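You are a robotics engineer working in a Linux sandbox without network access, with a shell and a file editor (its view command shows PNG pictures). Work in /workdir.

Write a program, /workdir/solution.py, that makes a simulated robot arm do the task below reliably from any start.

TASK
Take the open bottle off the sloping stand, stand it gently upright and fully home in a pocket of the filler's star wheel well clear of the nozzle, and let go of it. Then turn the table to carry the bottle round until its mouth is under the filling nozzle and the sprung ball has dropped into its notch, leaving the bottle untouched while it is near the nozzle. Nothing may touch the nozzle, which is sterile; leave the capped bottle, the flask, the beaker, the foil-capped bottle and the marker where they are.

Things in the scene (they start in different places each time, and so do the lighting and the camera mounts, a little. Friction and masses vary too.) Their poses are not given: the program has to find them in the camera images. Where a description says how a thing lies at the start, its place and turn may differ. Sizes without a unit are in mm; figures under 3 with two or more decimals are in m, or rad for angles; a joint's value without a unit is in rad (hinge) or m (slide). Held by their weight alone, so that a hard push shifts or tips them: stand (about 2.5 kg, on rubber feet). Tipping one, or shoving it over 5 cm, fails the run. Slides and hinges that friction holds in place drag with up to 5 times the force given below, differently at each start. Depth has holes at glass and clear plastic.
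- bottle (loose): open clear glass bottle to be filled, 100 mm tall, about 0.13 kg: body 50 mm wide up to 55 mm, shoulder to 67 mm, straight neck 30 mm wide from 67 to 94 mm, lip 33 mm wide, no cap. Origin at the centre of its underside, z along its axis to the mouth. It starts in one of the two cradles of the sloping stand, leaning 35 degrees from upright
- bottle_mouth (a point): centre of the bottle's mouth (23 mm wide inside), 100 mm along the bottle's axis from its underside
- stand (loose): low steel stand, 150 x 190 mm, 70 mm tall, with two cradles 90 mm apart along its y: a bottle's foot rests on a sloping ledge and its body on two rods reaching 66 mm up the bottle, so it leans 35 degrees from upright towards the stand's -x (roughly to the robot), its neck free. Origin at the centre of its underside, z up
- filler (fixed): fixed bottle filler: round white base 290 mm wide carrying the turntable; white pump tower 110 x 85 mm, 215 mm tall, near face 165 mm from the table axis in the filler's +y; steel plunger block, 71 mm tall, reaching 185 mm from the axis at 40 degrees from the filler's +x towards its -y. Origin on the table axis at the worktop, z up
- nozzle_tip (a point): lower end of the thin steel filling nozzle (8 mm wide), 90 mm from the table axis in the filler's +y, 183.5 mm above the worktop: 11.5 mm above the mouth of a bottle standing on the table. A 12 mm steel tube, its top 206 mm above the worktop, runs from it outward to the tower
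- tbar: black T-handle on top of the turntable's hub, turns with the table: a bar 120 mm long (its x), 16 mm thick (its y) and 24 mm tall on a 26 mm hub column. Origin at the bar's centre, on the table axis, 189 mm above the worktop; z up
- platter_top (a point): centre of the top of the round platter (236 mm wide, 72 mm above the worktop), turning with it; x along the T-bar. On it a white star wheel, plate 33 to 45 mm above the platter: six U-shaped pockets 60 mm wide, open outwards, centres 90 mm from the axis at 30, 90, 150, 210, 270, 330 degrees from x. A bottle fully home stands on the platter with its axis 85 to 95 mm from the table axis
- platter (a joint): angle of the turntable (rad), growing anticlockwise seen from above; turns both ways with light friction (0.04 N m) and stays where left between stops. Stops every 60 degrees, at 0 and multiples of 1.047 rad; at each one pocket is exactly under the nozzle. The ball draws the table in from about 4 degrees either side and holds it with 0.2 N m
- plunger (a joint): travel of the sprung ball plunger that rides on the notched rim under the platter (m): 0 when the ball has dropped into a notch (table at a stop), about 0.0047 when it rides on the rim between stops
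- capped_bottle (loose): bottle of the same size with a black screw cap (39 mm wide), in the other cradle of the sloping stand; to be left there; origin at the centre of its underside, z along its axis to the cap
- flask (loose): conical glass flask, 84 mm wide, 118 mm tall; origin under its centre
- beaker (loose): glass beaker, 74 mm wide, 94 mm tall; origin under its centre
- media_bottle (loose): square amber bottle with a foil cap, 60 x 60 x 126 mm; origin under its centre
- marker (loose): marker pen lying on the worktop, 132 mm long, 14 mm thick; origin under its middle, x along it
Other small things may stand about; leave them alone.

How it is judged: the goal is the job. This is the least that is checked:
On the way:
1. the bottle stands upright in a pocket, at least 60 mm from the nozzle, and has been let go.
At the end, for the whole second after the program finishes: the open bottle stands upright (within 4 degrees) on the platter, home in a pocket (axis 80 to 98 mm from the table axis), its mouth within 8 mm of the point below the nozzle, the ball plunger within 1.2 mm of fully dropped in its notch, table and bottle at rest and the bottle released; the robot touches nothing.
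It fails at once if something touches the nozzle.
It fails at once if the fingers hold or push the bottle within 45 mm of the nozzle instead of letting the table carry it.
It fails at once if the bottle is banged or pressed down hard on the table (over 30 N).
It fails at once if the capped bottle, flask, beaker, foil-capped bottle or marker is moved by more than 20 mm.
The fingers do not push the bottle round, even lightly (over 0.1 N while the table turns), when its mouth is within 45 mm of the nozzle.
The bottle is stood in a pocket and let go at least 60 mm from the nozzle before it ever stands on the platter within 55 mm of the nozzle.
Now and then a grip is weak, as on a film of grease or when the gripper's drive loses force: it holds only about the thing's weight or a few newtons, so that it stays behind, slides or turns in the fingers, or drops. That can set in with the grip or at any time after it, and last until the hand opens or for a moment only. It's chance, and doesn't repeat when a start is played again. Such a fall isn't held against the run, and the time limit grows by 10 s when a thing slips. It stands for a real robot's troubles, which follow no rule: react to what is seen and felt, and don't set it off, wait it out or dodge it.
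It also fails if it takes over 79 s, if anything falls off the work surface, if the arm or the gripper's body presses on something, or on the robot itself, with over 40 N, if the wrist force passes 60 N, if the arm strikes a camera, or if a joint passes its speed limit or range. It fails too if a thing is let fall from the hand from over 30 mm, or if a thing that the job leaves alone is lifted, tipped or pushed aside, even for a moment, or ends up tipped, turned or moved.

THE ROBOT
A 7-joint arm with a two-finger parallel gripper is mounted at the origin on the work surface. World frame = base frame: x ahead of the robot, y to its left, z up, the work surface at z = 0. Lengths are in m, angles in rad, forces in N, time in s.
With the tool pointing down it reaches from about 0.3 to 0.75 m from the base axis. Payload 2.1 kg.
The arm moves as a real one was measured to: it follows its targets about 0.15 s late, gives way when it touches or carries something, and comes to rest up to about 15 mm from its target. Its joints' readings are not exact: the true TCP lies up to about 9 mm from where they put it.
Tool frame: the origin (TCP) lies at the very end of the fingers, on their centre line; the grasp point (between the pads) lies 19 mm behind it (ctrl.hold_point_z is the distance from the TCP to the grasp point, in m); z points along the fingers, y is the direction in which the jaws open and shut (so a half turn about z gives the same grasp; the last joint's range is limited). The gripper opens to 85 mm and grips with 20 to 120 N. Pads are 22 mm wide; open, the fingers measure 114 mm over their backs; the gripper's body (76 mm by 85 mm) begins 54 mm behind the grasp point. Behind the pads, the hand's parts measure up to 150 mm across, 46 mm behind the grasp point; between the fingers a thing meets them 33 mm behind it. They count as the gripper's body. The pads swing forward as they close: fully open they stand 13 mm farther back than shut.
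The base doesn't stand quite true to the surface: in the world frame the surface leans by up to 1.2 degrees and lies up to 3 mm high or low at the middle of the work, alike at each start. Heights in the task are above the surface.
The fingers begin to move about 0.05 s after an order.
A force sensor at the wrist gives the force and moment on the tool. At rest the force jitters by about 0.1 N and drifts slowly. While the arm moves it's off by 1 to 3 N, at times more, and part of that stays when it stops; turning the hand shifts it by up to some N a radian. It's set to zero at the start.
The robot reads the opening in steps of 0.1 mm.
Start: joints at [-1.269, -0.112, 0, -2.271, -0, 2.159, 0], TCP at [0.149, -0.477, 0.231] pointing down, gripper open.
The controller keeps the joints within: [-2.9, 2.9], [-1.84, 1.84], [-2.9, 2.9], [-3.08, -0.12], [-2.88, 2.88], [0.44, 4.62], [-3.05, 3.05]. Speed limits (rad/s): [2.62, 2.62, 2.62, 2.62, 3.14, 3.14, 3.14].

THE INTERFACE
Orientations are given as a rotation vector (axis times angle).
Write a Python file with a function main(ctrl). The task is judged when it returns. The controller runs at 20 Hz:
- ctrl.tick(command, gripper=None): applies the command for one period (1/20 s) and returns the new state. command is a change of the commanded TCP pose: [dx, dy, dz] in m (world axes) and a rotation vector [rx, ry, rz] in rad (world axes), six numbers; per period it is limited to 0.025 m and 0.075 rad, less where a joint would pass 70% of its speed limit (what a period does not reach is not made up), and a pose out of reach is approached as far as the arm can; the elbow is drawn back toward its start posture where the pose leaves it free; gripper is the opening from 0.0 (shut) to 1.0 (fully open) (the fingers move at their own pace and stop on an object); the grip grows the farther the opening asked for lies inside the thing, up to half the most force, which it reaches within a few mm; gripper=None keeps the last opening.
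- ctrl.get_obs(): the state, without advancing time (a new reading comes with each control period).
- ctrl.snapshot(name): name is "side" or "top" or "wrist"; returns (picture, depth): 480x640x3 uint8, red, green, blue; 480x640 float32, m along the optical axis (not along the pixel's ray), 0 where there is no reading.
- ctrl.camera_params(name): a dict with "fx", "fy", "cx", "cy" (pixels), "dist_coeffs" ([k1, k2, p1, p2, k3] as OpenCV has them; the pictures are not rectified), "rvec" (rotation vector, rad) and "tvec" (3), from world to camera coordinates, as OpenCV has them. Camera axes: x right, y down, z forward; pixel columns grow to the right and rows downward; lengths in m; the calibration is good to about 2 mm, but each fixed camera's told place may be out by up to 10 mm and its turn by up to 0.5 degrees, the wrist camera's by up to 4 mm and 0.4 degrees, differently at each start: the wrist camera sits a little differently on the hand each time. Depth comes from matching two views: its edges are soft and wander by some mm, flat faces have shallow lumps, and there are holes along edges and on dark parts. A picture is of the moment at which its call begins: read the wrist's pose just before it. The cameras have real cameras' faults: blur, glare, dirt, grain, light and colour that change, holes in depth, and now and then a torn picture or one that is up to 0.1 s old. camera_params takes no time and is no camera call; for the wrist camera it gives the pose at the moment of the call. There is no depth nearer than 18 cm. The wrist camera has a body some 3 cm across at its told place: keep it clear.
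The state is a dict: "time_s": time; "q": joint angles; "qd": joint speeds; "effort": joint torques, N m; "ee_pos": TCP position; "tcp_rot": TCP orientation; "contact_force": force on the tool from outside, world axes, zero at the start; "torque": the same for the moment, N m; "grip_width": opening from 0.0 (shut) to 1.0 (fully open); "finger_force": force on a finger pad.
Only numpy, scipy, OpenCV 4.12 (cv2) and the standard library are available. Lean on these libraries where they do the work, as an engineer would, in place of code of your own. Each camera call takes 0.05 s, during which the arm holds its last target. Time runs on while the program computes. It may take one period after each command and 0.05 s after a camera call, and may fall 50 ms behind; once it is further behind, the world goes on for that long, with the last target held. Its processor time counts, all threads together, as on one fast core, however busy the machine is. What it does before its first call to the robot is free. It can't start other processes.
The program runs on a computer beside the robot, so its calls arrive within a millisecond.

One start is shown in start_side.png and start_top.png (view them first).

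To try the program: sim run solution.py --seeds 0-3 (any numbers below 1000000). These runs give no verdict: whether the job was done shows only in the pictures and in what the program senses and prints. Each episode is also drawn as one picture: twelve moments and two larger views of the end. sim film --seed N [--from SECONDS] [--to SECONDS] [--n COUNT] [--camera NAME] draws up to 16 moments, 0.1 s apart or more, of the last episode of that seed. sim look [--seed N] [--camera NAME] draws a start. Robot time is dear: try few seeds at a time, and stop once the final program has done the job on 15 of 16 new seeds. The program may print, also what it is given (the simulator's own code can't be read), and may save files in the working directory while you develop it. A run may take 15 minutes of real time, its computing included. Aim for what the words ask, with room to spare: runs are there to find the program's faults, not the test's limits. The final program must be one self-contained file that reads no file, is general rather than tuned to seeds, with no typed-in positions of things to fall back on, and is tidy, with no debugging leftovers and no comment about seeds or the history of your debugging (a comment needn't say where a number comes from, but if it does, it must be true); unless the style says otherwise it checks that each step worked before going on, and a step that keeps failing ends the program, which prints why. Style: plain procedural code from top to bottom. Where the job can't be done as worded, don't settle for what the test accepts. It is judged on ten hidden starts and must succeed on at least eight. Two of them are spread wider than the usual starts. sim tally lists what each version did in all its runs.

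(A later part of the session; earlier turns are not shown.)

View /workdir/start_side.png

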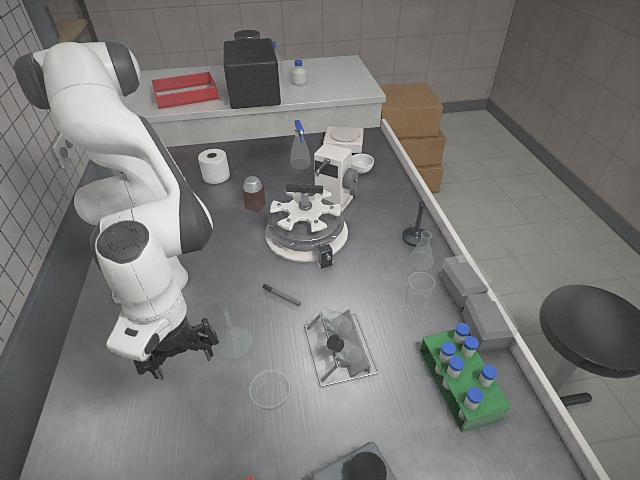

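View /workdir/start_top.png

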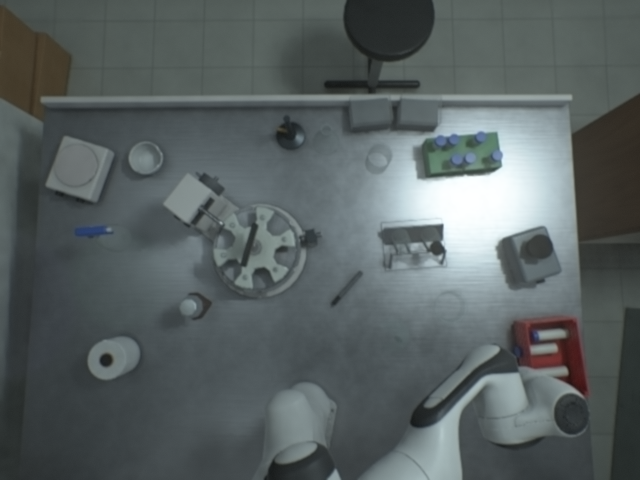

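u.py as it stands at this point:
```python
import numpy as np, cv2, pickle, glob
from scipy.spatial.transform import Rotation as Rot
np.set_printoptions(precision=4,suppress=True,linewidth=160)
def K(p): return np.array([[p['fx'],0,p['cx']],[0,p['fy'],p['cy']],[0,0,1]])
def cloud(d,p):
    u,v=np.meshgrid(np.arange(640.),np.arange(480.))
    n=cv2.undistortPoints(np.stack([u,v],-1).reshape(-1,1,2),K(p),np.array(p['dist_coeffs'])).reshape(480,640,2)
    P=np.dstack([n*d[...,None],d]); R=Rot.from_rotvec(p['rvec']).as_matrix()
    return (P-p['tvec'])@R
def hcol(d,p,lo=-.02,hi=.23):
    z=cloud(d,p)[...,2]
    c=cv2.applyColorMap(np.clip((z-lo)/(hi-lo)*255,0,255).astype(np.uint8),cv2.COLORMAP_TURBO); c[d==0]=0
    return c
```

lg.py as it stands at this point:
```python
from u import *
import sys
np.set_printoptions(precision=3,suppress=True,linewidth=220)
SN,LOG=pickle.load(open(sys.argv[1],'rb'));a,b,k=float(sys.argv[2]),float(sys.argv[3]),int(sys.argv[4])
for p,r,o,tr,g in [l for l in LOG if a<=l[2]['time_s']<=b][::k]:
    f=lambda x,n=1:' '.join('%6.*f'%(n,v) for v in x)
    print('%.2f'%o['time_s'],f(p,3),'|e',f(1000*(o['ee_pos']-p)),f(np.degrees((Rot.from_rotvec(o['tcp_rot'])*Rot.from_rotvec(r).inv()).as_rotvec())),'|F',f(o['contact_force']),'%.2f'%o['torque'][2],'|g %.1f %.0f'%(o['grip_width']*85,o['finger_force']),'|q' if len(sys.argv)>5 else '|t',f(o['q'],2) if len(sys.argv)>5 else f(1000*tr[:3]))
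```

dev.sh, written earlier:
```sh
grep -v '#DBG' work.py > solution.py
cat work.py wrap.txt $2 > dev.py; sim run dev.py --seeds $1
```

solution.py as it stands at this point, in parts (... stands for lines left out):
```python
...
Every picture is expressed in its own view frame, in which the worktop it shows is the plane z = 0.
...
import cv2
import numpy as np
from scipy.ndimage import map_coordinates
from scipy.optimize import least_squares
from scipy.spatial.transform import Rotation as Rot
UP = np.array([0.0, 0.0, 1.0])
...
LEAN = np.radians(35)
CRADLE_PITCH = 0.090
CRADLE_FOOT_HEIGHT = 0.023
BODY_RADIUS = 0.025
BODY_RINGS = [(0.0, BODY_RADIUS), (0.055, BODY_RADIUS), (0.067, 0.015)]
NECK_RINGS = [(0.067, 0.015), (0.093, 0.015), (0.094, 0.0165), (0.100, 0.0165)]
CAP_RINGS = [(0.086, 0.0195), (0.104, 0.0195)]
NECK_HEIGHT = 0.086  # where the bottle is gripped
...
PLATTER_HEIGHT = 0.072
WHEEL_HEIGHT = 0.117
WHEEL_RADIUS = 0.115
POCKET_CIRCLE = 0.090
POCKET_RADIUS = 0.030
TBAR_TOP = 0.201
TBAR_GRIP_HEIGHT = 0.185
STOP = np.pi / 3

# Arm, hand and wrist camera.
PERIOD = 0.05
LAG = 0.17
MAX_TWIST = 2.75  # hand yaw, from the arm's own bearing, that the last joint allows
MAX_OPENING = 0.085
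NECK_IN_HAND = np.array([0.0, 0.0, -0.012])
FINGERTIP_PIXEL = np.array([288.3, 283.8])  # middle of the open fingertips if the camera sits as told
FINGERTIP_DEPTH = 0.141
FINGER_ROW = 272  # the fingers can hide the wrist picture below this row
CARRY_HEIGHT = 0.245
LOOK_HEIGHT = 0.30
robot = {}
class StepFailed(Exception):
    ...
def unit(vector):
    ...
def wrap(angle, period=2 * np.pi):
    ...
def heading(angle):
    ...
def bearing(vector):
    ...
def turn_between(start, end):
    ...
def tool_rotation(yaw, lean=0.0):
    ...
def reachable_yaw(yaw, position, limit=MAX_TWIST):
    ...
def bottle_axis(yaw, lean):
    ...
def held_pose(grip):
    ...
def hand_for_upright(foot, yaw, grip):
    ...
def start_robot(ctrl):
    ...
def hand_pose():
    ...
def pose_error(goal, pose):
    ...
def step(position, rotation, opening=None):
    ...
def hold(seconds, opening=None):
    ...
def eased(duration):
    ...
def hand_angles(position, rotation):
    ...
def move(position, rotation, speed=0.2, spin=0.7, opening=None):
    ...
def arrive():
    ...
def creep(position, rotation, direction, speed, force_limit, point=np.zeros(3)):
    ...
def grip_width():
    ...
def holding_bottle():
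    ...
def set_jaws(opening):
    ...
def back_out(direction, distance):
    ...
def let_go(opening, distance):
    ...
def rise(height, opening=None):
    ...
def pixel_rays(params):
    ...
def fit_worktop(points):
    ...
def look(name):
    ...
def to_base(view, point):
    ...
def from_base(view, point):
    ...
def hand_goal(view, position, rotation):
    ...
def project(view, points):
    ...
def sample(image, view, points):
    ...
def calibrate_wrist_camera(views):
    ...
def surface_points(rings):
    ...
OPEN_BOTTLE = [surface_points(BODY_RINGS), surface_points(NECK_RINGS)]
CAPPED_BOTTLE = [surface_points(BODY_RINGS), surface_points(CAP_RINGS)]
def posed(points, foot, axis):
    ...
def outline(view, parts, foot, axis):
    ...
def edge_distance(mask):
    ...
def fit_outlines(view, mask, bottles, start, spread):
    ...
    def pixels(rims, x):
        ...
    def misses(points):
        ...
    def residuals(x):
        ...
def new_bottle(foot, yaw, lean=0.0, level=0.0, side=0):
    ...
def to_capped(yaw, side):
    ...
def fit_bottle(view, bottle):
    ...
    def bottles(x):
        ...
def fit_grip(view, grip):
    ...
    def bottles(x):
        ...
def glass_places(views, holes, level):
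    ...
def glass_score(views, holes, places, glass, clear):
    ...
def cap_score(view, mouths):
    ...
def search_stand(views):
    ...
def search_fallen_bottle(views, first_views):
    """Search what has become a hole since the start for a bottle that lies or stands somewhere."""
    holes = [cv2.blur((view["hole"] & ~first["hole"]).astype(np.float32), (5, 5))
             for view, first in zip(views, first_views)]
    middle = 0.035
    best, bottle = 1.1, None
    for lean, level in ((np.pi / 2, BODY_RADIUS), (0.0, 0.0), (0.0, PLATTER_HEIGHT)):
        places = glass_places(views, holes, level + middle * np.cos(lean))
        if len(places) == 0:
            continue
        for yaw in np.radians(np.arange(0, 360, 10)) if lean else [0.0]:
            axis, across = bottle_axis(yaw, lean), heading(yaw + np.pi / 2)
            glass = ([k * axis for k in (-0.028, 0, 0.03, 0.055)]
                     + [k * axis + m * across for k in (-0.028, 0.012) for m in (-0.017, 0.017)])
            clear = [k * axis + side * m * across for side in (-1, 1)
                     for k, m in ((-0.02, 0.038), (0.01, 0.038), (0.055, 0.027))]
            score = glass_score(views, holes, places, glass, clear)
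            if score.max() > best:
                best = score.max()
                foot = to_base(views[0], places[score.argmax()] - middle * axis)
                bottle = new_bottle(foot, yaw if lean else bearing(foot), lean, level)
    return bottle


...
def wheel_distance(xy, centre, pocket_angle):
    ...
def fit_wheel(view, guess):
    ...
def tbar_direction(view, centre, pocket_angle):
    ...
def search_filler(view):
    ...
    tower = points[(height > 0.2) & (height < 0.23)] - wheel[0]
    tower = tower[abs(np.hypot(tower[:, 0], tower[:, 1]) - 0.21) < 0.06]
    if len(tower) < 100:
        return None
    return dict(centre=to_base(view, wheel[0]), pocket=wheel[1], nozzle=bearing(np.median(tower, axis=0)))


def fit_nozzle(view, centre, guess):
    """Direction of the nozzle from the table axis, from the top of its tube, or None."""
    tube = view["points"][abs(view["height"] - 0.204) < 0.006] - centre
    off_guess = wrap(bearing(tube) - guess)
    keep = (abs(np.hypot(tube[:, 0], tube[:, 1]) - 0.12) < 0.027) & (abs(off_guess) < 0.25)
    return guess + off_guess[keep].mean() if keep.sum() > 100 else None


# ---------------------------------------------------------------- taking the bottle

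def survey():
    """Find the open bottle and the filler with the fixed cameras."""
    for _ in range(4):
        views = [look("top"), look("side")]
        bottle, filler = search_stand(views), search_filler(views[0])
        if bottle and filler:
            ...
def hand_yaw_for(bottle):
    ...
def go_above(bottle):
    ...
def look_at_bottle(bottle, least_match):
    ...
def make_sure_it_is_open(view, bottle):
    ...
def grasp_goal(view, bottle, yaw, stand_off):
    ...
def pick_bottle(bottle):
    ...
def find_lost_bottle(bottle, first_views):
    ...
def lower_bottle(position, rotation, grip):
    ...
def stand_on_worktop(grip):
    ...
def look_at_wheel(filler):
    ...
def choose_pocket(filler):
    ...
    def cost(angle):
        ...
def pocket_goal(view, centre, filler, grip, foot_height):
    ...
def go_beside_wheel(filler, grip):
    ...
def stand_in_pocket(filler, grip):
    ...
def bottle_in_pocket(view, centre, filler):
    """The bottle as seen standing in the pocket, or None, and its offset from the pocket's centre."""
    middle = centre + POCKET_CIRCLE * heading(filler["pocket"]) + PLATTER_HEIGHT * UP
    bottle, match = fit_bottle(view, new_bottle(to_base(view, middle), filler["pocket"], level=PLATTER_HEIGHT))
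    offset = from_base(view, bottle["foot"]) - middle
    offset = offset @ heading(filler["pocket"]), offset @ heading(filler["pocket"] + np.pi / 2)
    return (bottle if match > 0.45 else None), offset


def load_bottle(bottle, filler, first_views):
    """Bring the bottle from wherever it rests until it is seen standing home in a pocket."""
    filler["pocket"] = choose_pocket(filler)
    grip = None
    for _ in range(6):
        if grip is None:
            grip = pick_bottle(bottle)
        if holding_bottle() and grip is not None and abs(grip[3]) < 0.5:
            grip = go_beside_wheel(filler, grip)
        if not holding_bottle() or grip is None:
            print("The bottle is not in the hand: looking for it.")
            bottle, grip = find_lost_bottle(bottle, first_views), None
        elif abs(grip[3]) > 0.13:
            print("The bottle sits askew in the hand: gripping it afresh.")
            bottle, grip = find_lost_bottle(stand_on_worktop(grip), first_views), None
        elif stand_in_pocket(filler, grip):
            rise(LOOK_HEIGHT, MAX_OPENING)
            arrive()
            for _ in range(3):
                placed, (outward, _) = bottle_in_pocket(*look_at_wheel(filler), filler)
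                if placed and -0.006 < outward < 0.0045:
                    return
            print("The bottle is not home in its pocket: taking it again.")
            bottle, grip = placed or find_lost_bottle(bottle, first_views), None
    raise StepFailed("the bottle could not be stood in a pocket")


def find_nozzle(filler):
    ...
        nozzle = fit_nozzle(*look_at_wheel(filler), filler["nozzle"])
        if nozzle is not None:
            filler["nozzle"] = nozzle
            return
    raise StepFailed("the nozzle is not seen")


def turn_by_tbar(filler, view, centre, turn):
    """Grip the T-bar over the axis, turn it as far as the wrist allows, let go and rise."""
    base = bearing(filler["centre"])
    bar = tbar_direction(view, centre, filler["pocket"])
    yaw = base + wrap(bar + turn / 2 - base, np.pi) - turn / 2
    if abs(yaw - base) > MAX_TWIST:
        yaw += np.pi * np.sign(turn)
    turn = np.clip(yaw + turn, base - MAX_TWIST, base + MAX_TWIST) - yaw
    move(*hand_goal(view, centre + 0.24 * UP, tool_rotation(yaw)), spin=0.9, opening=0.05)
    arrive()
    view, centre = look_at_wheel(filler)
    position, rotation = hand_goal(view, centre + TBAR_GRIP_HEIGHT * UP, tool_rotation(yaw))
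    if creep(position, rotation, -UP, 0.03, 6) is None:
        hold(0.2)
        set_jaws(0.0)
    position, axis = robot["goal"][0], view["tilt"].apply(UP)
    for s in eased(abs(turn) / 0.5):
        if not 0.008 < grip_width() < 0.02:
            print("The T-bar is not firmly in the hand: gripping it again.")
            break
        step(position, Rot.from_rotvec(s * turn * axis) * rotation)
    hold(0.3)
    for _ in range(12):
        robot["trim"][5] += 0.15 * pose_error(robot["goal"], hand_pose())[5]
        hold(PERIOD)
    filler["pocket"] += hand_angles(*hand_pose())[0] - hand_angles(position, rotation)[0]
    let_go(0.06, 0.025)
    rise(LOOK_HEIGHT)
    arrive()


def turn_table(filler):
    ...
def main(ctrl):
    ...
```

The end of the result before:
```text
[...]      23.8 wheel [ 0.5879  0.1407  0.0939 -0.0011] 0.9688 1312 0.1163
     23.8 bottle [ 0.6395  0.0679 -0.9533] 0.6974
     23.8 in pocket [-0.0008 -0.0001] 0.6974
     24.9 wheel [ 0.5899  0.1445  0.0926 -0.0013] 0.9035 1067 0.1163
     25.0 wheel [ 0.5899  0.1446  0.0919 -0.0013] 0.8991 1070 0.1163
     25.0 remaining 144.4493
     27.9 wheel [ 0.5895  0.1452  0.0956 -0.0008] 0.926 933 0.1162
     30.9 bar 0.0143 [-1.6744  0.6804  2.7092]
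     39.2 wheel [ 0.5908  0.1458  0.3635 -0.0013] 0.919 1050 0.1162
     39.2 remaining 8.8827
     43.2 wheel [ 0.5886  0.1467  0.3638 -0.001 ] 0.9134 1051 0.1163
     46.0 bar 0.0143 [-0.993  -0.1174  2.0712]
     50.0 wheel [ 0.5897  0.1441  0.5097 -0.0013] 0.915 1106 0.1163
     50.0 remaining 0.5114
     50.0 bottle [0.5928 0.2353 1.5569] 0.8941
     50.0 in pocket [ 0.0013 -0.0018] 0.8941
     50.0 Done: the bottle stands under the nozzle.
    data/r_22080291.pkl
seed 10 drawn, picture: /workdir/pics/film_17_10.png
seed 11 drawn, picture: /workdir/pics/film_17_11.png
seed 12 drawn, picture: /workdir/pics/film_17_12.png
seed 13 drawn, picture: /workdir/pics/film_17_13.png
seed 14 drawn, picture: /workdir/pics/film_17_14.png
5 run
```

```bash
cd /workdir; cat > rep.py <<'E'
from u import *
import solution as S
class C:
    def __init__(s,sn): s.sn=sn
    def get_obs(s): return s.sn[5]
    def camera_params(s,n): return s.sn[4]
    def snapshot(s,n): return s.sn[2],s.sn[3]
RAYS={}
def view(sn):
    S.start_robot(C(sn));S.robot['camera_shift']=sn[6];S.robot['rays']=RAYS;return S.look(sn[1])
E
cat > t7.py <<'E'
from rep import *
import sys
rows=[];T=[]
for f in sys.argv[1:]:
    SN,LOG=pickle.load(open(f'data/r_{f}.pkl','rb'))
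    fl=S.search_filler(view(SN[0]));print(f)
    for sn in SN[7:]:
        if sn[1]!='wrist':continue
        v=view(sn);w=S.fit_wheel(v,fl['centre'])
        if not w: continue
        n=S.fit_nozzle(v,w[0],fl['nozzle'])
        if n is None: continue
        P=v['points'][(v['height']>.02)&(v['height']<.225)]-w[0];ex=S.heading(n+np.pi/2);ey=S.heading(n)
        tb=P[(abs(P[:,2]-.202)<.008)&(abs(P@ey-.12)<.027)&(abs(P@ex)<.012)]
        print('  %.1f nozzle %.2f rel %.2f'%(sn[0],np.degrees(n),np.degrees(S.wrap(n-w[1],S.STOP))),'edges',np.percentile(tb@ex,[3,97])*1000,'cam lat',((v['eye']-w[0])@ex).round(3))
    T.append(cv2.resize(SN[-1][2][40:340,120:480,::-1],None,fx=1.05,fy=1.05))
    I=np.full((315,378,3),255,np.uint8)
    L=[l[2] for l in LOG if l[2]['grip_width']<.2 and l[2]['finger_force']>5]
    y=np.unwrap([Rot.from_rotvec(o['tcp_rot']).as_euler('ZYX')[0] for o in L]);y=np.degrees(y-y[-1])
    for k in(0,60,120):cv2.line(I,(360-k*2,0),(360-k*2,315),(0,0,255))
    cv2.line(I,(0,100),(378,100),(0,200,0))
    cv2.polylines(I,[np.int32(np.c_[360+y*2,[100-o['torque'][2]*300 for o in L]])],False,(0,0,0));rows.append(I)
cv2.imwrite('m.png',np.vstack([np.hstack(T),np.hstack(rows)]))
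E
python3 t7.py 22069839 22069410 22070161 22069612 22080291; python3 lg.py data/r_22080291.pkl 45.8 48.8 2
```

View /workdir/m.png

```text
22069839
  25.9 nozzle 54.90 rel 28.76 edges [-3.7166  5.0421] cam lat -0.021
  27.0 nozzle 55.34 rel 29.32 edges [-5.0189  4.9433] cam lat -0.017
  27.0 nozzle 55.42 rel 29.37 edges [-4.9694  5.0427] cam lat -0.017
  29.8 nozzle 57.20 rel -29.06 edges [-3.7678  1.9156] cam lat 0.075
  41.4 nozzle 55.28 rel -0.03 edges [-3.8811  7.3559] cam lat -0.072
22069410
  23.5 nozzle 49.67 rel -16.83 edges [-5.0694  5.063 ] cam lat -0.019
  25.5 nozzle 49.38 rel -16.98 edges [-4.9222  5.295 ] cam lat -0.026
  25.6 nozzle 49.28 rel -17.16 edges [-4.9353  5.322 ] cam lat -0.026
  28.1 nozzle 50.06 rel -16.56 edges [-5.0817  3.8771] cam lat 0.08
  38.0 nozzle 49.78 rel 0.77 edges [-4.8298  6.0821] cam lat -0.023
22070161
  26.5 nozzle 56.54 rel -24.48 edges [-4.5371  5.0393] cam lat -0.019
  26.5 nozzle 56.51 rel -24.51 edges [-4.5514  5.0332] cam lat -0.019
  29.2 nozzle 57.44 rel -23.93 edges [-5.8739  3.2695] cam lat 0.072
  40.9 nozzle 56.57 rel 0.28 edges [-4.43   6.908] cam lat -0.07
22069612
  24.8 nozzle 60.80 rel -14.48 edges [-5.1177  5.2016] cam lat -0.02
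  26.7 nozzle 60.47 rel -14.44 edges [-5.1602  5.2355] cam lat -0.02
  26.8 nozzle 60.51 rel -14.35 edges [-5.0474  5.0201] cam lat -0.02
  29.2 nozzle 61.27 rel -14.12 edges [-5.358   4.1562] cam lat 0.073
  39.2 nozzle 61.07 rel 0.90 edges [-5.1551  5.8715] cam lat -0.024
22080291
  23.8 nozzle 89.24 rel 23.86 edges [-3.9514  5.5242] cam lat -0.02
  24.9 nozzle 89.71 rel 24.40 edges [-4.9596  5.2352] cam lat -0.023
  25.0 nozzle 89.74 rel 24.48 edges [-4.9476  5.1466] cam lat -0.023
  39.2 nozzle 89.76 rel 8.93 edges [-4.45    6.0539] cam lat -0.068
  43.2 nozzle 90.74 rel 9.89 edges [-6.8274  3.9405] cam lat 0.08
  50.0 nozzle 90.18 rel 0.98 edges [-7.1827  3.7215] cam lat 0.075
45.80  0.585  0.149  0.197 |e    0.7   -0.2   -4.2   -0.3    0.6    0.0 |F   -1.4   -0.2    4.4 0.10 |g 14.3 65 |t   -1.7   -0.9   -0.1
45.90  0.585  0.149  0.197 |e    0.7   -0.2   -4.2   -0.3    0.6    0.0 |F   -0.9   -0.2    1.7 0.08 |g 14.3 65 |t   -1.7   -0.9   -0.1
46.00  0.585  0.149  0.197 |e    0.7   -0.1   -4.2   -0.3    0.6    0.0 |F   -1.1   -0.3    2.2 0.08 |g 14.3 65 |t   -1.7   -0.9   -0.1
46.10  0.585  0.149  0.197 |e    0.7   -0.2   -4.2   -0.2    0.6   -1.5 |F   -1.1   -0.3    2.3 -0.06 |g 14.3 65 |t   -1.7   -0.9   -0.1
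46.20  0.585  0.149  0.197 |e    0.7   -0.2   -4.2   -0.2    0.6   -4.3 |F   -1.4   -0.1    3.0 -0.41 |g 14.3 65 |t   -1.7   -0.9   -0.1
46.30  0.585  0.149  0.197 |e    0.7   -0.2   -4.2   -0.1    0.6   -4.8 |F   -1.8    0.5    2.5 -0.41 |g 14.3 65 |t   -1.7   -0.9   -0.1
46.40  0.585  0.149  0.197 |e    0.7   -0.2   -4.2   -0.1    0.6   -2.8 |F   -1.5    0.1    2.8 -0.27 |g 14.3 65 |t   -1.7   -0.9   -0.1
46.50  0.585  0.149  0.197 |e    0.7   -0.2   -4.2   -0.0    0.6   -1.3 |F   -1.7    0.2    2.9 -0.10 |g 14.3 65 |t   -1.7   -0.9   -0.1
46.60  0.585  0.149  0.197 |e    0.7   -0.2   -4.2   -0.0    0.6   -0.7 |F   -1.3    0.2    2.9 -0.11 |g 14.3 65 |t   -1.7   -0.9   -0.1
46.70  0.585  0.149  0.197 |e    0.7   -0.1   -4.2   -0.0    0.6   -0.5 |F   -1.3   -0.0    2.7 -0.11 |g 14.3 65 |t   -1.7   -0.9   -0.1
46.80  0.585  0.149  0.197 |e    0.7   -0.1   -4.2   -0.0    0.6   -0.3 |F   -1.2    0.0    2.7 -0.11 |g 14.3 65 |t   -1.7   -0.9   -0.1
46.90  0.585  0.149  0.197 |e    0.7   -0.1   -4.2   -0.0    0.6   -0.2 |F   -1.2    0.1    2.5 -0.13 |g 14.3 65 |t   -1.7   -0.9   -0.1
47.00  0.585  0.149  0.197 |e    0.7   -0.1   -4.2   -0.0    0.6   -0.1 |F   -1.4    0.1    2.5 -0.12 |g 14.3 65 |t   -1.7   -0.9   -0.1
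47.10  0.585  0.149  0.197 |e    0.7   -0.1   -4.2   -0.0    0.6    0.0 |F   -1.5    0.0    2.7 -0.12 |g 14.3 65 |t   -1.7   -0.9   -0.1
47.20  0.585  0.149  0.197 |e    0.7   -0.1   -4.2   -0.0    0.6    0.1 |F   -1.5    0.0    2.6 -0.11 |g 14.3 65 |t   -1.7   -0.9   -0.1
47.30  0.585  0.149  0.197 |e    0.6   -0.2   -4.7   -0.0    0.7    0.1 |F    0.2    0.1   -0.6 -0.00 |g 20.3 0 |t   -1.7   -0.9   -0.1
47.40  0.585  0.149  0.197 |e    0.6   -0.4   -4.8   -0.0    0.6    0.3 |F    0.4   -0.1    0.2 -0.01 |g 35.0 0 |t   -1.7   -0.9   -0.1
47.50  0.585  0.149  0.197 |e    0.7   -0.7   -4.8   -0.0    0.6    0.3 |F    0.2   -0.1   -0.0 -0.02 |g 49.8 0 |t   -1.7   -0.9   -0.1
47.60  0.585  0.149  0.197 |e    0.8   -0.7   -4.8   -0.0    0.6    0.3 |F    0.3   -0.2    0.1 -0.01 |g 59.9 0 |t   -1.7   -0.9   -0.1
47.70  0.585  0.149  0.197 |e    0.7   -0.6   -4.8   -0.0    0.6    0.3 |F    0.5   -0.2   -0.0 -0.02 |g 60.0 0 |t   -1.7   -0.9   -0.1
47.80  0.585  0.149  0.192 |e    0.1    0.1   -0.0   -0.0    0.6    0.3 |F    0.4   -0.2    0.4 -0.01 |g 60.0 0 |t    0.0    0.0    0.0
47.90  0.585  0.149  0.192 |e    2.6    0.7   -2.0    0.2   -0.2    0.3 |F    0.4   -0.1    0.1 -0.01 |g 60.0 0 |t   -0.2   -0.1   -0.0
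48.00  0.584  0.148  0.197 |e    4.0    1.0   -9.2    0.2   -0.4    0.3 |F   -0.0   -0.1   -0.8 -0.00 |g 60.0 0 |t   -1.0   -0.3   -0.0
48.10  0.584  0.148  0.201 |e    4.3    1.1  -12.4    0.3   -0.6    0.3 |F    0.2   -0.0   -0.7 -0.01 |g 60.0 0 |t   -1.7   -0.5   -0.0
48.20  0.584  0.148  0.205 |e    5.4    1.3  -12.4    0.4   -0.9    0.3 |F    0.4   -0.1    0.1 -0.00 |g 60.0 0 |t   -2.5   -0.7   -0.0
48.30  0.583  0.148  0.208 |e    7.0    1.7  -10.2    0.5   -1.4    0.3 |F    0.8    0.4   -0.1 -0.01 |g 60.0 0 |t   -3.7   -1.0   -0.1
48.40  0.583  0.148  0.209 |e    8.5    2.1   -7.7    0.6   -1.7    0.4 |F    0.1   -0.2    0.1 -0.01 |g 60.0 0 |t   -5.2   -1.4   -0.1
48.50  0.582  0.148  0.211 |e    8.1    2.1   -7.5    0.6   -1.7    0.4 |F    0.6    0.0    0.3 -0.02 |g 60.0 0 |t   -6.8   -1.8   -0.1
48.60  0.583  0.148  0.212 |e    5.4    1.6   -8.7    0.5   -1.3    0.4 |F    0.6   -0.2    0.0 -0.01 |g 60.0 0 |t   -8.0   -2.2   -0.1
48.70  0.584  0.148  0.215 |e    2.1    0.9  -11.3    0.4   -0.9    0.4 |F    0.6    0.0   -0.2 -0.01 |g 60.0 0 |t   -8.6   -2.5   -0.1
48.80  0.585  0.149  0.220 |e   -0.3    0.3  -14.3    0.3   -0.6    0.4 |F    0.1    0.1   -0.1 -0.00 |g 60.0 0 |t   -8.7   -2.6   -0.1
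```

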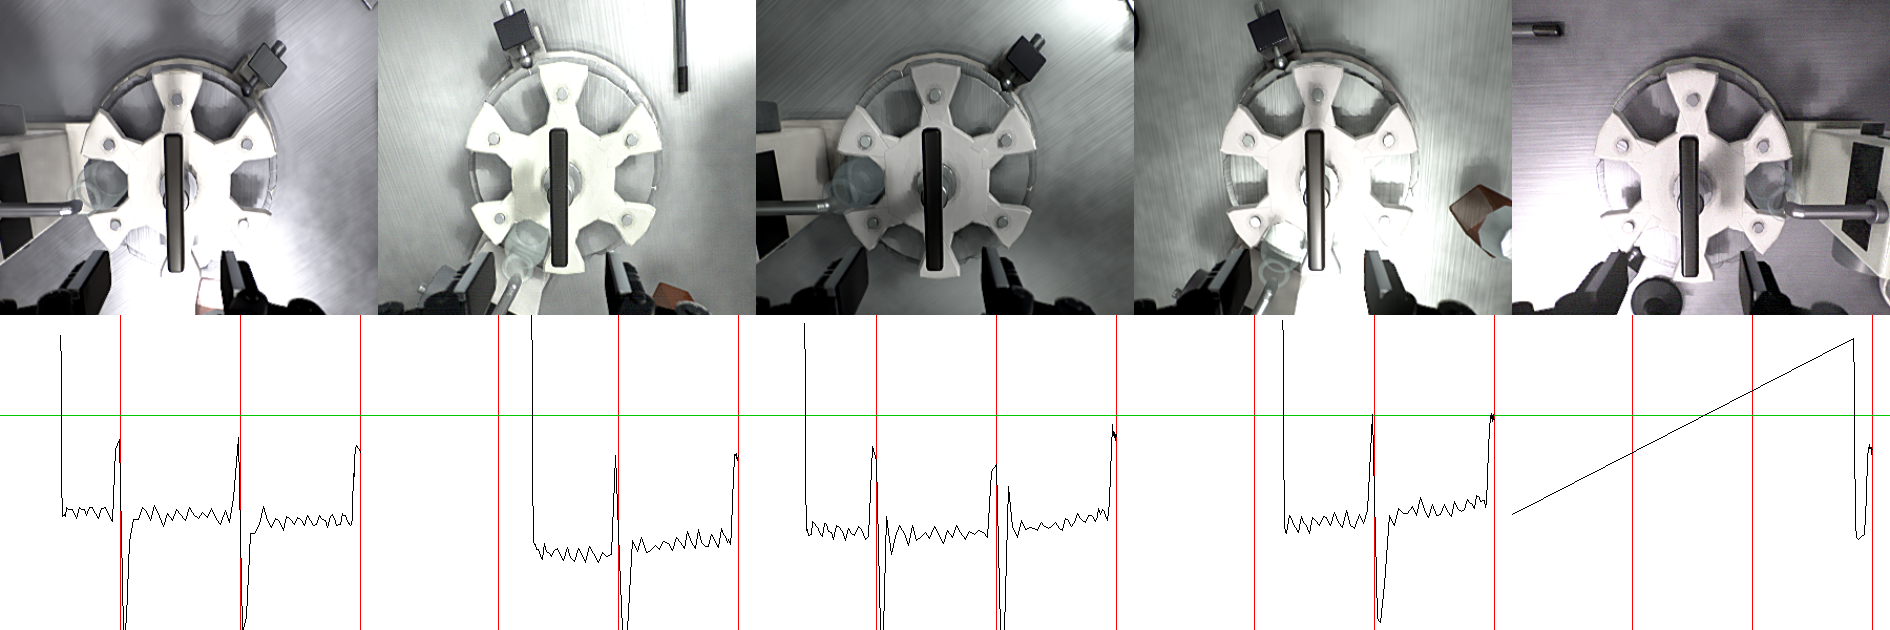

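```bash
cd /workdir; python3 - <<'E'
s=open('work.py').read()
def rep(a,b,new):
    global s
    i=s.index(a);j=s.index(b,i);s=s[:i]+new+s[j:]
rep('def fit_nozzle','# ------','''def fit_nozzle(view, centre, guess):
    """Direction of the nozzle from the table axis, from the middle of its tube's outline, or None."""
    high = abs(view["height"] - TUBE_HEIGHT) < 0.012
    rays = view["rays"][high]
    tube = view["eye"] + rays * ((TUBE_HEIGHT - view["eye"][2]) / rays[:, 2:]) - centre
    off_guess = wrap(bearing(tube) - guess)
    keep = (abs(np.hypot(tube[:, 0], tube[:, 1]) - 0.12) < 0.027) & (abs(off_guess) < 0.25)
    return guess + off_guess[keep].mean() if keep.sum() > 300 else None


''')
s=s.replace("STOP = np.pi / 3","TUBE_HEIGHT = 0.200  # axis of the tube that carries the nozzle\nSTOP = np.pi / 3").replace("MAX_TWIST = 2.75","MAX_TWIST = 2.85")
rep('def turn_by_tbar','def main','''def holding_tbar():
    return 0.008 < grip_width() < 0.02


def turn_hand(position, rotation, axis, angle):
    step(position, Rot.from_rotvec(angle * axis) * rotation)


def hand_turned(rotation):
    """Yaw of the hand from the given rotation."""
    position, tool = hand_pose()
    return hand_angles(position, tool)[0] - hand_angles(position, rotation)[0]


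def feel_for_notch(position, rotation, axis, stop):
    """Turn slowly on to the angle of a stop, until the ball is felt at the bottom of its notch.

    The table turns lightly while the ball runs down into the notch, and hard once it has to climb out.
    """
    speed, least_drag = np.radians(3), np.inf
    for angle in np.arange(stop - NOTCH_RUN_UP, stop + 2 * NOTCH_RUN_UP, speed * PERIOD):
        turn_hand(position, rotation, axis, angle)
        past, drag = hand_turned(rotation) - stop, -robot["state"]["torque"] @ axis
        if past > np.radians(-3):
            least_drag = min(least_drag, drag)
        if (past > np.radians(-1.5) and drag > least_drag + 0.2) or past > np.radians(2.5) or not holding_tbar():
            break
    print("notch", np.degrees(past), least_drag, drag) #DBG
    turn_hand(position, rotation, axis, angle - speed * LAG)


def turn_by_tbar(filler, view, centre, turn):
    """Grip the T-bar over the axis, turn it as far as the wrist allows, let go and rise."""
    base = bearing(filler["centre"])
    bar = tbar_direction(view, centre, filler["pocket"])
    yaw = base + wrap(bar + turn / 2 - base, np.pi) - turn / 2
    if abs(yaw - base) > MAX_TWIST:
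        yaw += np.pi * np.sign(turn)
    swing = np.clip(yaw + turn, base - MAX_TWIST, base + MAX_TWIST) - yaw
    move(*hand_goal(view, centre + 0.24 * UP, tool_rotation(yaw)), spin=0.9, opening=0.05)
    arrive()
    view, centre = look_at_wheel(filler)
    position, rotation = hand_goal(view, centre + TBAR_GRIP_HEIGHT * UP, tool_rotation(yaw))
    if creep(position, rotation, -UP, 0.03, 6) is None:
        hold(0.2)
        set_jaws(0.0)
    print("bar", grip_width(), robot["state"]["contact_force"]) #DBG
    position, axis = robot["goal"][0], view["tilt"].apply(UP)
    for s in eased(abs(swing - NOTCH_RUN_UP) / 0.5):
        if not holding_tbar():
            print("The T-bar is not firmly in the hand: gripping it again.")
            break
        turn_hand(position, rotation, axis, s * (swing - NOTCH_RUN_UP))
    if holding_tbar() and abs(swing - turn) < 0.01:
        feel_for_notch(position, rotation, axis, turn)
    hold(0.2)
    filler["pocket"] += hand_turned(rotation)
    let_go(0.06, 0.025)
    rise(LOOK_HEIGHT)
    arrive()


def turn_table(filler):
    """Turn until the bottle's pocket is seen to be in line with the nozzle, which is at a stop."""
    for turns_made in range(5):
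        view, centre = look_at_wheel(filler)
        nozzle = fit_nozzle(view, centre, filler["nozzle"])
        turn = wrap((filler["nozzle"] if nozzle is None else nozzle) - filler["pocket"])
        print("remaining", np.degrees(turn), np.degrees(wrap(filler["nozzle"] - filler["pocket"]))) #DBG
        if abs(turn) < np.radians(0.8):
            break
        if turns_made == 4:
            raise StepFailed("the table does not come to rest at the stop under the nozzle")
        turn_by_tbar(filler, view, centre, turn)
    bottle_in_pocket(view, centre, filler) #DBG
    body = centre + POCKET_CIRCLE * heading(filler["pocket"]) + np.linspace(0.1, 0.14, 9)[:, None] * UP
    if sample(view["hole"], view, body).mean() < 0.5:
        raise StepFailed("no bottle is seen under the nozzle")


''')
s=s.replace("STOP = np.pi / 3\n","STOP = np.pi / 3\nNOTCH_RUN_UP = np.radians(5)\n")
s=s.replace("for lean, level in ((np.pi / 2, BODY_RADIUS), (0.0, 0.0), (0.0, PLATTER_HEIGHT)):","for lean, level in ((np.pi / 2, BODY_RADIUS), (0.0, 0.0)):")
s=s.replace("elif stand_in_pocket(filler, grip):","elif stand_in_pocket(filler, grip) or not holding_bottle():")
s=s.replace('''    offset = from_base(view, bottle["foot"]) - middle
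    offset = offset @ heading(filler["pocket"]), offset @ heading(filler["pocket"] + np.pi / 2)
    print("in pocket", np.array(offset), match) #DBG
    return (bottle if match > 0.45 else None), offset''','''    offset = from_base(view, bottle["foot"]) - middle
    print("in pocket", offset @ heading(filler["pocket"]), offset @ heading(filler["pocket"] + np.pi / 2), match) #DBG
    return (bottle if match > 0.45 else None), offset @ heading(filler["pocket"])''').replace("placed, (outward, _) =","placed, outward =").replace("and its offset from the pocket's centre","and how far outward of its centre")
open('work.py','w').write(s)
E
grep -v '#DBG' work.py > solution.py; python3 t7.py 22069839 22069410 22070161 22069612 22080291 | cut -c1-34
cat > gr.py <<'E'
from u import *
import sys
for f in sys.argv[1:] or sorted(glob.glob('data/r_*')):
    SN,LOG=pickle.load(open(f,'rb'));g=1;seg=[];t0=0
    for l in LOG:
        o=l[2]
        if l[4] is not None:
            if l[4]==0 and g!=0: seg.append([]);t0=o['time_s']
            g=l[4]
        if g==0 and o['time_s']>t0+.55: seg[-1].append((o['time_s'],o['grip_width']*85,o['finger_force']))
    Q=np.array([l[2]['q'] for l in LOG])
    print(f,*['[t%.0f w %.1f-%.1f f %.0f-%.0f]'%(s[0,0],s[:,1].min(),s[:,1].max(),s[:,2].min(),s[:,2].max()) for s in map(np.array,seg) if len(s)],'q7 %.2f'%abs(Q[:,6]).max(),'q5 %.2f'%abs(Q[:,4]).max(),'q4 %.2f %.2f'%(Q[:,3].min(),Q[:,3].max()))
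E
python3 gr.py; bash dev.sh 20-25 | grep -v -e wheel -e drawn -e ' stand '
```

```text
22069839
  27.0 nozzle 55.36 rel 29.35 edge
  27.0 nozzle 55.46 rel 29.42 edge
  41.4 nozzle 55.83 rel 0.52 edges
22069410
  23.5 nozzle 49.78 rel -16.73 edg
  25.5 nozzle 49.58 rel -16.77 edg
  25.6 nozzle 49.48 rel -16.96 edg
  28.1 nozzle 49.16 rel -17.46 edg
  38.0 nozzle 50.12 rel 1.11 edges
22070161
  26.5 nozzle 56.69 rel -24.33 edg
  26.5 nozzle 56.67 rel -24.35 edg
  29.2 nozzle 56.67 rel -24.69 edg
  40.9 nozzle 57.35 rel 1.06 edges
22069612
  24.8 nozzle 60.89 rel -14.38 edg
  26.7 nozzle 60.54 rel -14.37 edg
  26.8 nozzle 60.58 rel -14.28 edg
  29.2 nozzle 60.53 rel -14.86 edg
22080291
  24.9 nozzle 89.79 rel 24.48 edge
  25.0 nozzle 89.82 rel 24.56 edge
  39.2 nozzle 90.35 rel 9.52 edges
  43.2 nozzle 89.99 rel 9.14 edges
  50.0 nozzle 89.67 rel 0.47 edges
data/r_21988823.pkl [t10 w 28.1-28.1 f 59-65] q7 3.04 q5 1.40 q4 -2.73 -1.72
data/r_22001237.pkl [t10 w 28.2-28.2 f 59-60] [t35 w 14.3-14.3 f 63-63] q7 2.50 q5 1.26 q4 -2.44 -1.52
data/r_22011556.pkl q7 1.67 q5 1.35 q4 -2.39 -1.83
data/r_22013721.pkl [t11 w 28.2-28.2 f 59-61] q7 1.84 q5 1.28 q4 -2.33 -1.55
data/r_22016151.pkl [t10 w 28.0-28.0 f 60-62] q7 2.06 q5 1.92 q4 -2.56 -1.75
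data/r_22017180.pkl [t10 w 28.4-28.4 f 59-60] [t32 w 14.6-14.6 f 63-64] q7 2.34 q5 1.61 q4 -2.48 -1.65
data/r_22017264.pkl [t9 w 28.1-28.1 f 60-61] [t33 w 14.2-14.2 f 64-65] q7 2.50 q5 0.99 q4 -2.27 -1.43
data/r_22022567.pkl [t11 w 28.0-28.0 f 60-60] [t34 w 14.2-14.2 f 64-65] q7 2.73 q5 1.29 q4 -2.31 -1.58
data/r_22069410.pkl [t9 w 28.4-28.4 f 59-61] [t31 w 14.7-14.7 f 60-61] q7 2.35 q5 1.62 q4 -2.48 -1.80
data/r_22069612.pkl [t9 w 28.1-28.1 f 60-61] [t32 w 14.5-14.5 f 62-63] q7 2.46 q5 1.02 q4 -2.27 -1.39
data/r_22069839.pkl [t10 w 28.2-28.2 f 59-60] [t33 w 14.7-14.7 f 61-62] q7 2.47 q5 1.29 q4 -2.33 -1.67
data/r_22070161.pkl [t10 w 28.2-28.2 f 59-60] [t32 w 14.6-14.6 f 62-63] q7 2.46 q5 1.55 q4 -2.40 -1.62
data/r_22080291.pkl [t9 w 28.2-28.2 f 59-60] [t31 w 14.3-14.3 f 64-65] [t46 w 14.3-14.3 f 65-65] q7 2.73 q5 1.92 q4 -2.58 -1.64
seed 20: ran (42.76 s, 0.31 s of it while the program computed)
  peaks (forces smoothed over 0.04 s; joint_speed as a share of its limit): {'wrist_N': 7.55, 'joint_speed': 0.71}
  printed:
      2.6 cal [ 0.0002 -0.0001]
      2.6 bottle [ 0.463  -0.3068 -0.2903] 1.0
      2.6 caps 0.0 1.0
      4.6 bottle [ 0.4641 -0.3004 -0.2993] 0.8382
      8.2 at [-0.0002  0.0019  0.002  -0.0012 -0.001   0.0013]
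      8.6 grip 0.0282 58.8707 [-5.3011  0.5175 -0.1074]
     13.8 held [-0.0014 -0.001  -0.014  -0.005 ] [-0.0019 -0.001   0.072 ] 1.0
     20.3 touch 0.0094 [-0.0002  0.      0.0006 -0.0013  0.0003  0.0012]
     23.8 bottle [ 0.5495  0.1424 -1.3855] 0.6849
     23.8 in pocket 0.0006 0.0002 0.6849
     24.8 remaining 153.4248 153.4379
     30.5 bar 0.0143 [-4.1798 -3.032   3.3813]
     38.6 notch 0.5981 0.039 0.2636
     41.4 remaining 0.2449 -0.3686
     41.4 bottle [0.5588 0.3249 1.2921] 0.7209
     41.4 in pocket 0.0019 0.0018 0.7209
     41.4 Done: the bottle stands under the nozzle.
    data/r_22099762.pkl
seed 21: ran (42.19 s, 0.24 s of it while the program computed)
  peaks (forces smoothed over 0.04 s; joint_speed as a share of its limit): {'wrist_N': 6.73, 'joint_speed': 0.7}
  printed:
      2.8 cal [0.0004 0.0014]
      2.8 bottle [ 0.5293 -0.2772 -0.1009] 1.0
      2.8 caps 0.0 0.8333
      5.0 bottle [ 0.5284 -0.2713 -0.0865] 0.8769
      8.2 at [-0.0004  0.0018  0.0019  0.0029 -0.0035  0.0027]
      8.6 grip 0.0282 59.1197 [-2.0552  0.7923  1.8755]
     14.5 held [-0.0013 -0.0008 -0.0139  0.0185] [ 0.0003 -0.0008  0.0721] 0.8571
     21.1 touch 0.01 [-0.0002 -0.0005  0.     -0.0003  0.001   0.0023]
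     24.2 bottle [ 0.5367  0.1155 -1.6104] 0.7361
     24.2 in pocket 0.0003 0.0012 0.7361
     25.3 remaining 145.0844 145.0712
     31.0 bar 0.0145 [-2.2053 -0.5059  2.8713]
     38.1 notch 0.4743 0.0431 0.2685
     40.8 remaining 0.5427 -0.0484
     40.8 bottle [0.5932 0.2819 0.9168] 0.7531
     40.8 in pocket 0.0021 0.0031 0.7531
     40.8 Done: the bottle stands under the nozzle.
    data/r_22099529.pkl
seed 22: ran (53.36 s, 0.36 s of it while the program computed)
  peaks (forces smoothed over 0.04 s; joint_speed as a share of its limit): {'wrist_N': 10.49, 'joint_speed': 0.69}
  printed:
      3.4 cal [-0.0004 -0.0003]
      3.5 bottle [ 0.6447 -0.239  -0.1375] 0.9744
      3.5 caps 0.0 0.6667
      5.5 bottle [ 0.6461 -0.2318 -0.1376] 0.7273
      8.9 at [-0.0008 -0.0003  0.0017  0.0014 -0.0005  0.0011]
      9.3 grip 0.0285 59.2204 [-6.5838  2.2045  7.8811]
     14.6 held [-0.0014 -0.0014 -0.0139  0.0444] [ 0.0025 -0.0014  0.072 ] 1.0
     21.4 touch 0.0099 [-0.0001 -0.0002  0.0001  0.0007  0.0002 -0.0011]
     24.5 bottle [ 0.5308 -0.0489 -1.2433] 0.7089
     24.5 in pocket -0.0007 0.0004 0.7089
     25.6 remaining 151.51 151.2718
     31.4 bar 0.0147 [ 0.2157 -0.0003  2.0784]
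     39.1 remaining 9.7686 9.1737
     46.1 bar 0.0147 [-0.7792  0.1336  2.0266]
     49.2 notch 0.029 0.1645 0.3714
     51.9 remaining -0.4368 -0.1534
     51.9 bottle [0.5237 0.1296 1.3993] 0.8588
     51.9 in pocket 0.0021 -0.0025 0.8588
     51.9 Done: the bottle stands under the nozzle.
    data/r_22101715.pkl
seed 23: ran (42.89 s, 0.29 s of it while the program computed)
  peaks (forces smoothed over 0.04 s; joint_speed as a share of its limit): {'wrist_N': 6.26, 'joint_speed': 0.71}
  printed:
      2.7 cal [ 0.0002 -0.0018]
      2.8 bottle [ 0.5373 -0.3534 -0.3463] 0.9452
      2.8 caps 0.0 1.0
      4.8 bottle [ 0.5379 -0.347  -0.3415] 0.875
      8.3 at [-0.0005  0.      0.0011 -0.0004 -0.0017 -0.0007]
      8.7 grip 0.0281 59.1324 [-3.4292  2.8779  0.6482]
     14.1 held [-0.0012 -0.0007 -0.0154  0.0038] [-0.0009 -0.0007  0.0706] 0.925
     20.6 touch 0.0122 [-0.0001 -0.0006 -0.0022 -0.0049 -0.0004 -0.0013]
     23.9 bottle [ 0.503   0.1077 -1.5808] 0.6901
     23.9 in pocket 0.0005 0.0002 0.6901
     25.0 remaining 144.2211 144.3089
     30.8 bar 0.0143 [-3.9423  1.8641  2.3786]
     38.6 notch 0.6989 0.1447 0.3786
     41.5 remaining 0.6668 0.1523
     41.5 bottle [0.5574 0.2744 0.9333] 0.6707
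     41.5 in pocket 0.0006 0.0015 0.6707
     41.5 Done: the bottle stands under the nozzle.
    data/r_22099719.pkl
seed 24: ran (42.91 s, 0.26 s of it while the program computed)
  peaks (forces smoothed over 0.04 s; joint_speed as a share of its limit): {'wrist_N': 9.15, 'joint_speed': 0.52}
  printed:
      3.1 cal [0.0036 0.0038]
      3.1 bottle [ 0.5801 -0.2887  0.2147] 1.0
      3.1 caps 0.0 1.0
      5.1 bottle [ 0.5784 -0.2821  0.2162] 0.7606
      8.4 at [-0.0003  0.0006  0.0007  0.0002 -0.0002 -0.    ]
      8.8 grip 0.0282 59.4546 [-1.7611 -1.0788  1.761 ]
     14.7 held [-0.0006 -0.0008 -0.0115  0.0204] [ 0.0011 -0.0008  0.0745] 0.9773
     21.6 touch 0.0079 [ 0.     -0.0004  0.0022 -0.0004  0.0001 -0.0008]
     24.7 bottle [ 0.6148  0.1319 -1.3052] 0.6575
     24.7 in pocket -0.0001 0.0005 0.6575
     25.9 remaining 147.9502 147.8019
     31.8 bar 0.0145 [-1.161  -0.7144  2.4661]
     38.9 notch 0.1925 0.0136 0.241
     41.6 remaining 0.1645 0.0034
     41.6 bottle [0.6199 0.3094 1.2717] 0.716
     41.6 in pocket 0.0007 0.0011 0.716
     41.6 Done: the bottle stands under the nozzle.
    data/r_22109469.pkl
seed 25: ran (42.08 s, 0.43 s of it while the program computed)
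  peaks (forces smoothed over 0.04 s; joint_speed as a share of its limit): {'wrist_N': 6.49, 'joint_speed': 0.7}
  printed:
      3.2 cal [ 0.003  -0.0013]
      3.3 bottle [ 0.567  -0.234  -0.3095] 1.0
      3.3 caps 0.0 1.0
      5.3 bottle [ 0.5693 -0.2269 -0.3081] 0.7778
      9.0 at [-0.0003  0.0011  0.0009  0.015  -0.0043 -0.0175]
      9.4 grip 0.0281 59.7114 [-1.6589  0.776   1.7166]
     15.1 held [-0.0018 -0.0009 -0.0124 -0.1014] [-0.0105 -0.0009  0.0732] 0.8636
     21.6 touch 0.0146 [-0.0005  0.0004 -0.0045  0.001   0.0016 -0.    ]
     24.5 bottle [ 0.5558  0.0778 -0.7363] 0.6707
     24.5 in pocket 0.0024 -0.0011 0.6707
     26.4 remaining 108.5256 108.6047
     32.1 bar 0.0145 [-1.2471  0.3928  3.0929]
     38.1 notch 0.7438 0.0919 0.3278
     40.7 remaining 0.6687 -0.0641
     40.7 bottle [0.5248 0.2162 1.1548] 0.5227
     40.7 in pocket -0.01 -0.0005 0.5227
     40.7 Done: the bottle stands under the nozzle.
    data/r_22109767.pkl
6 run
```

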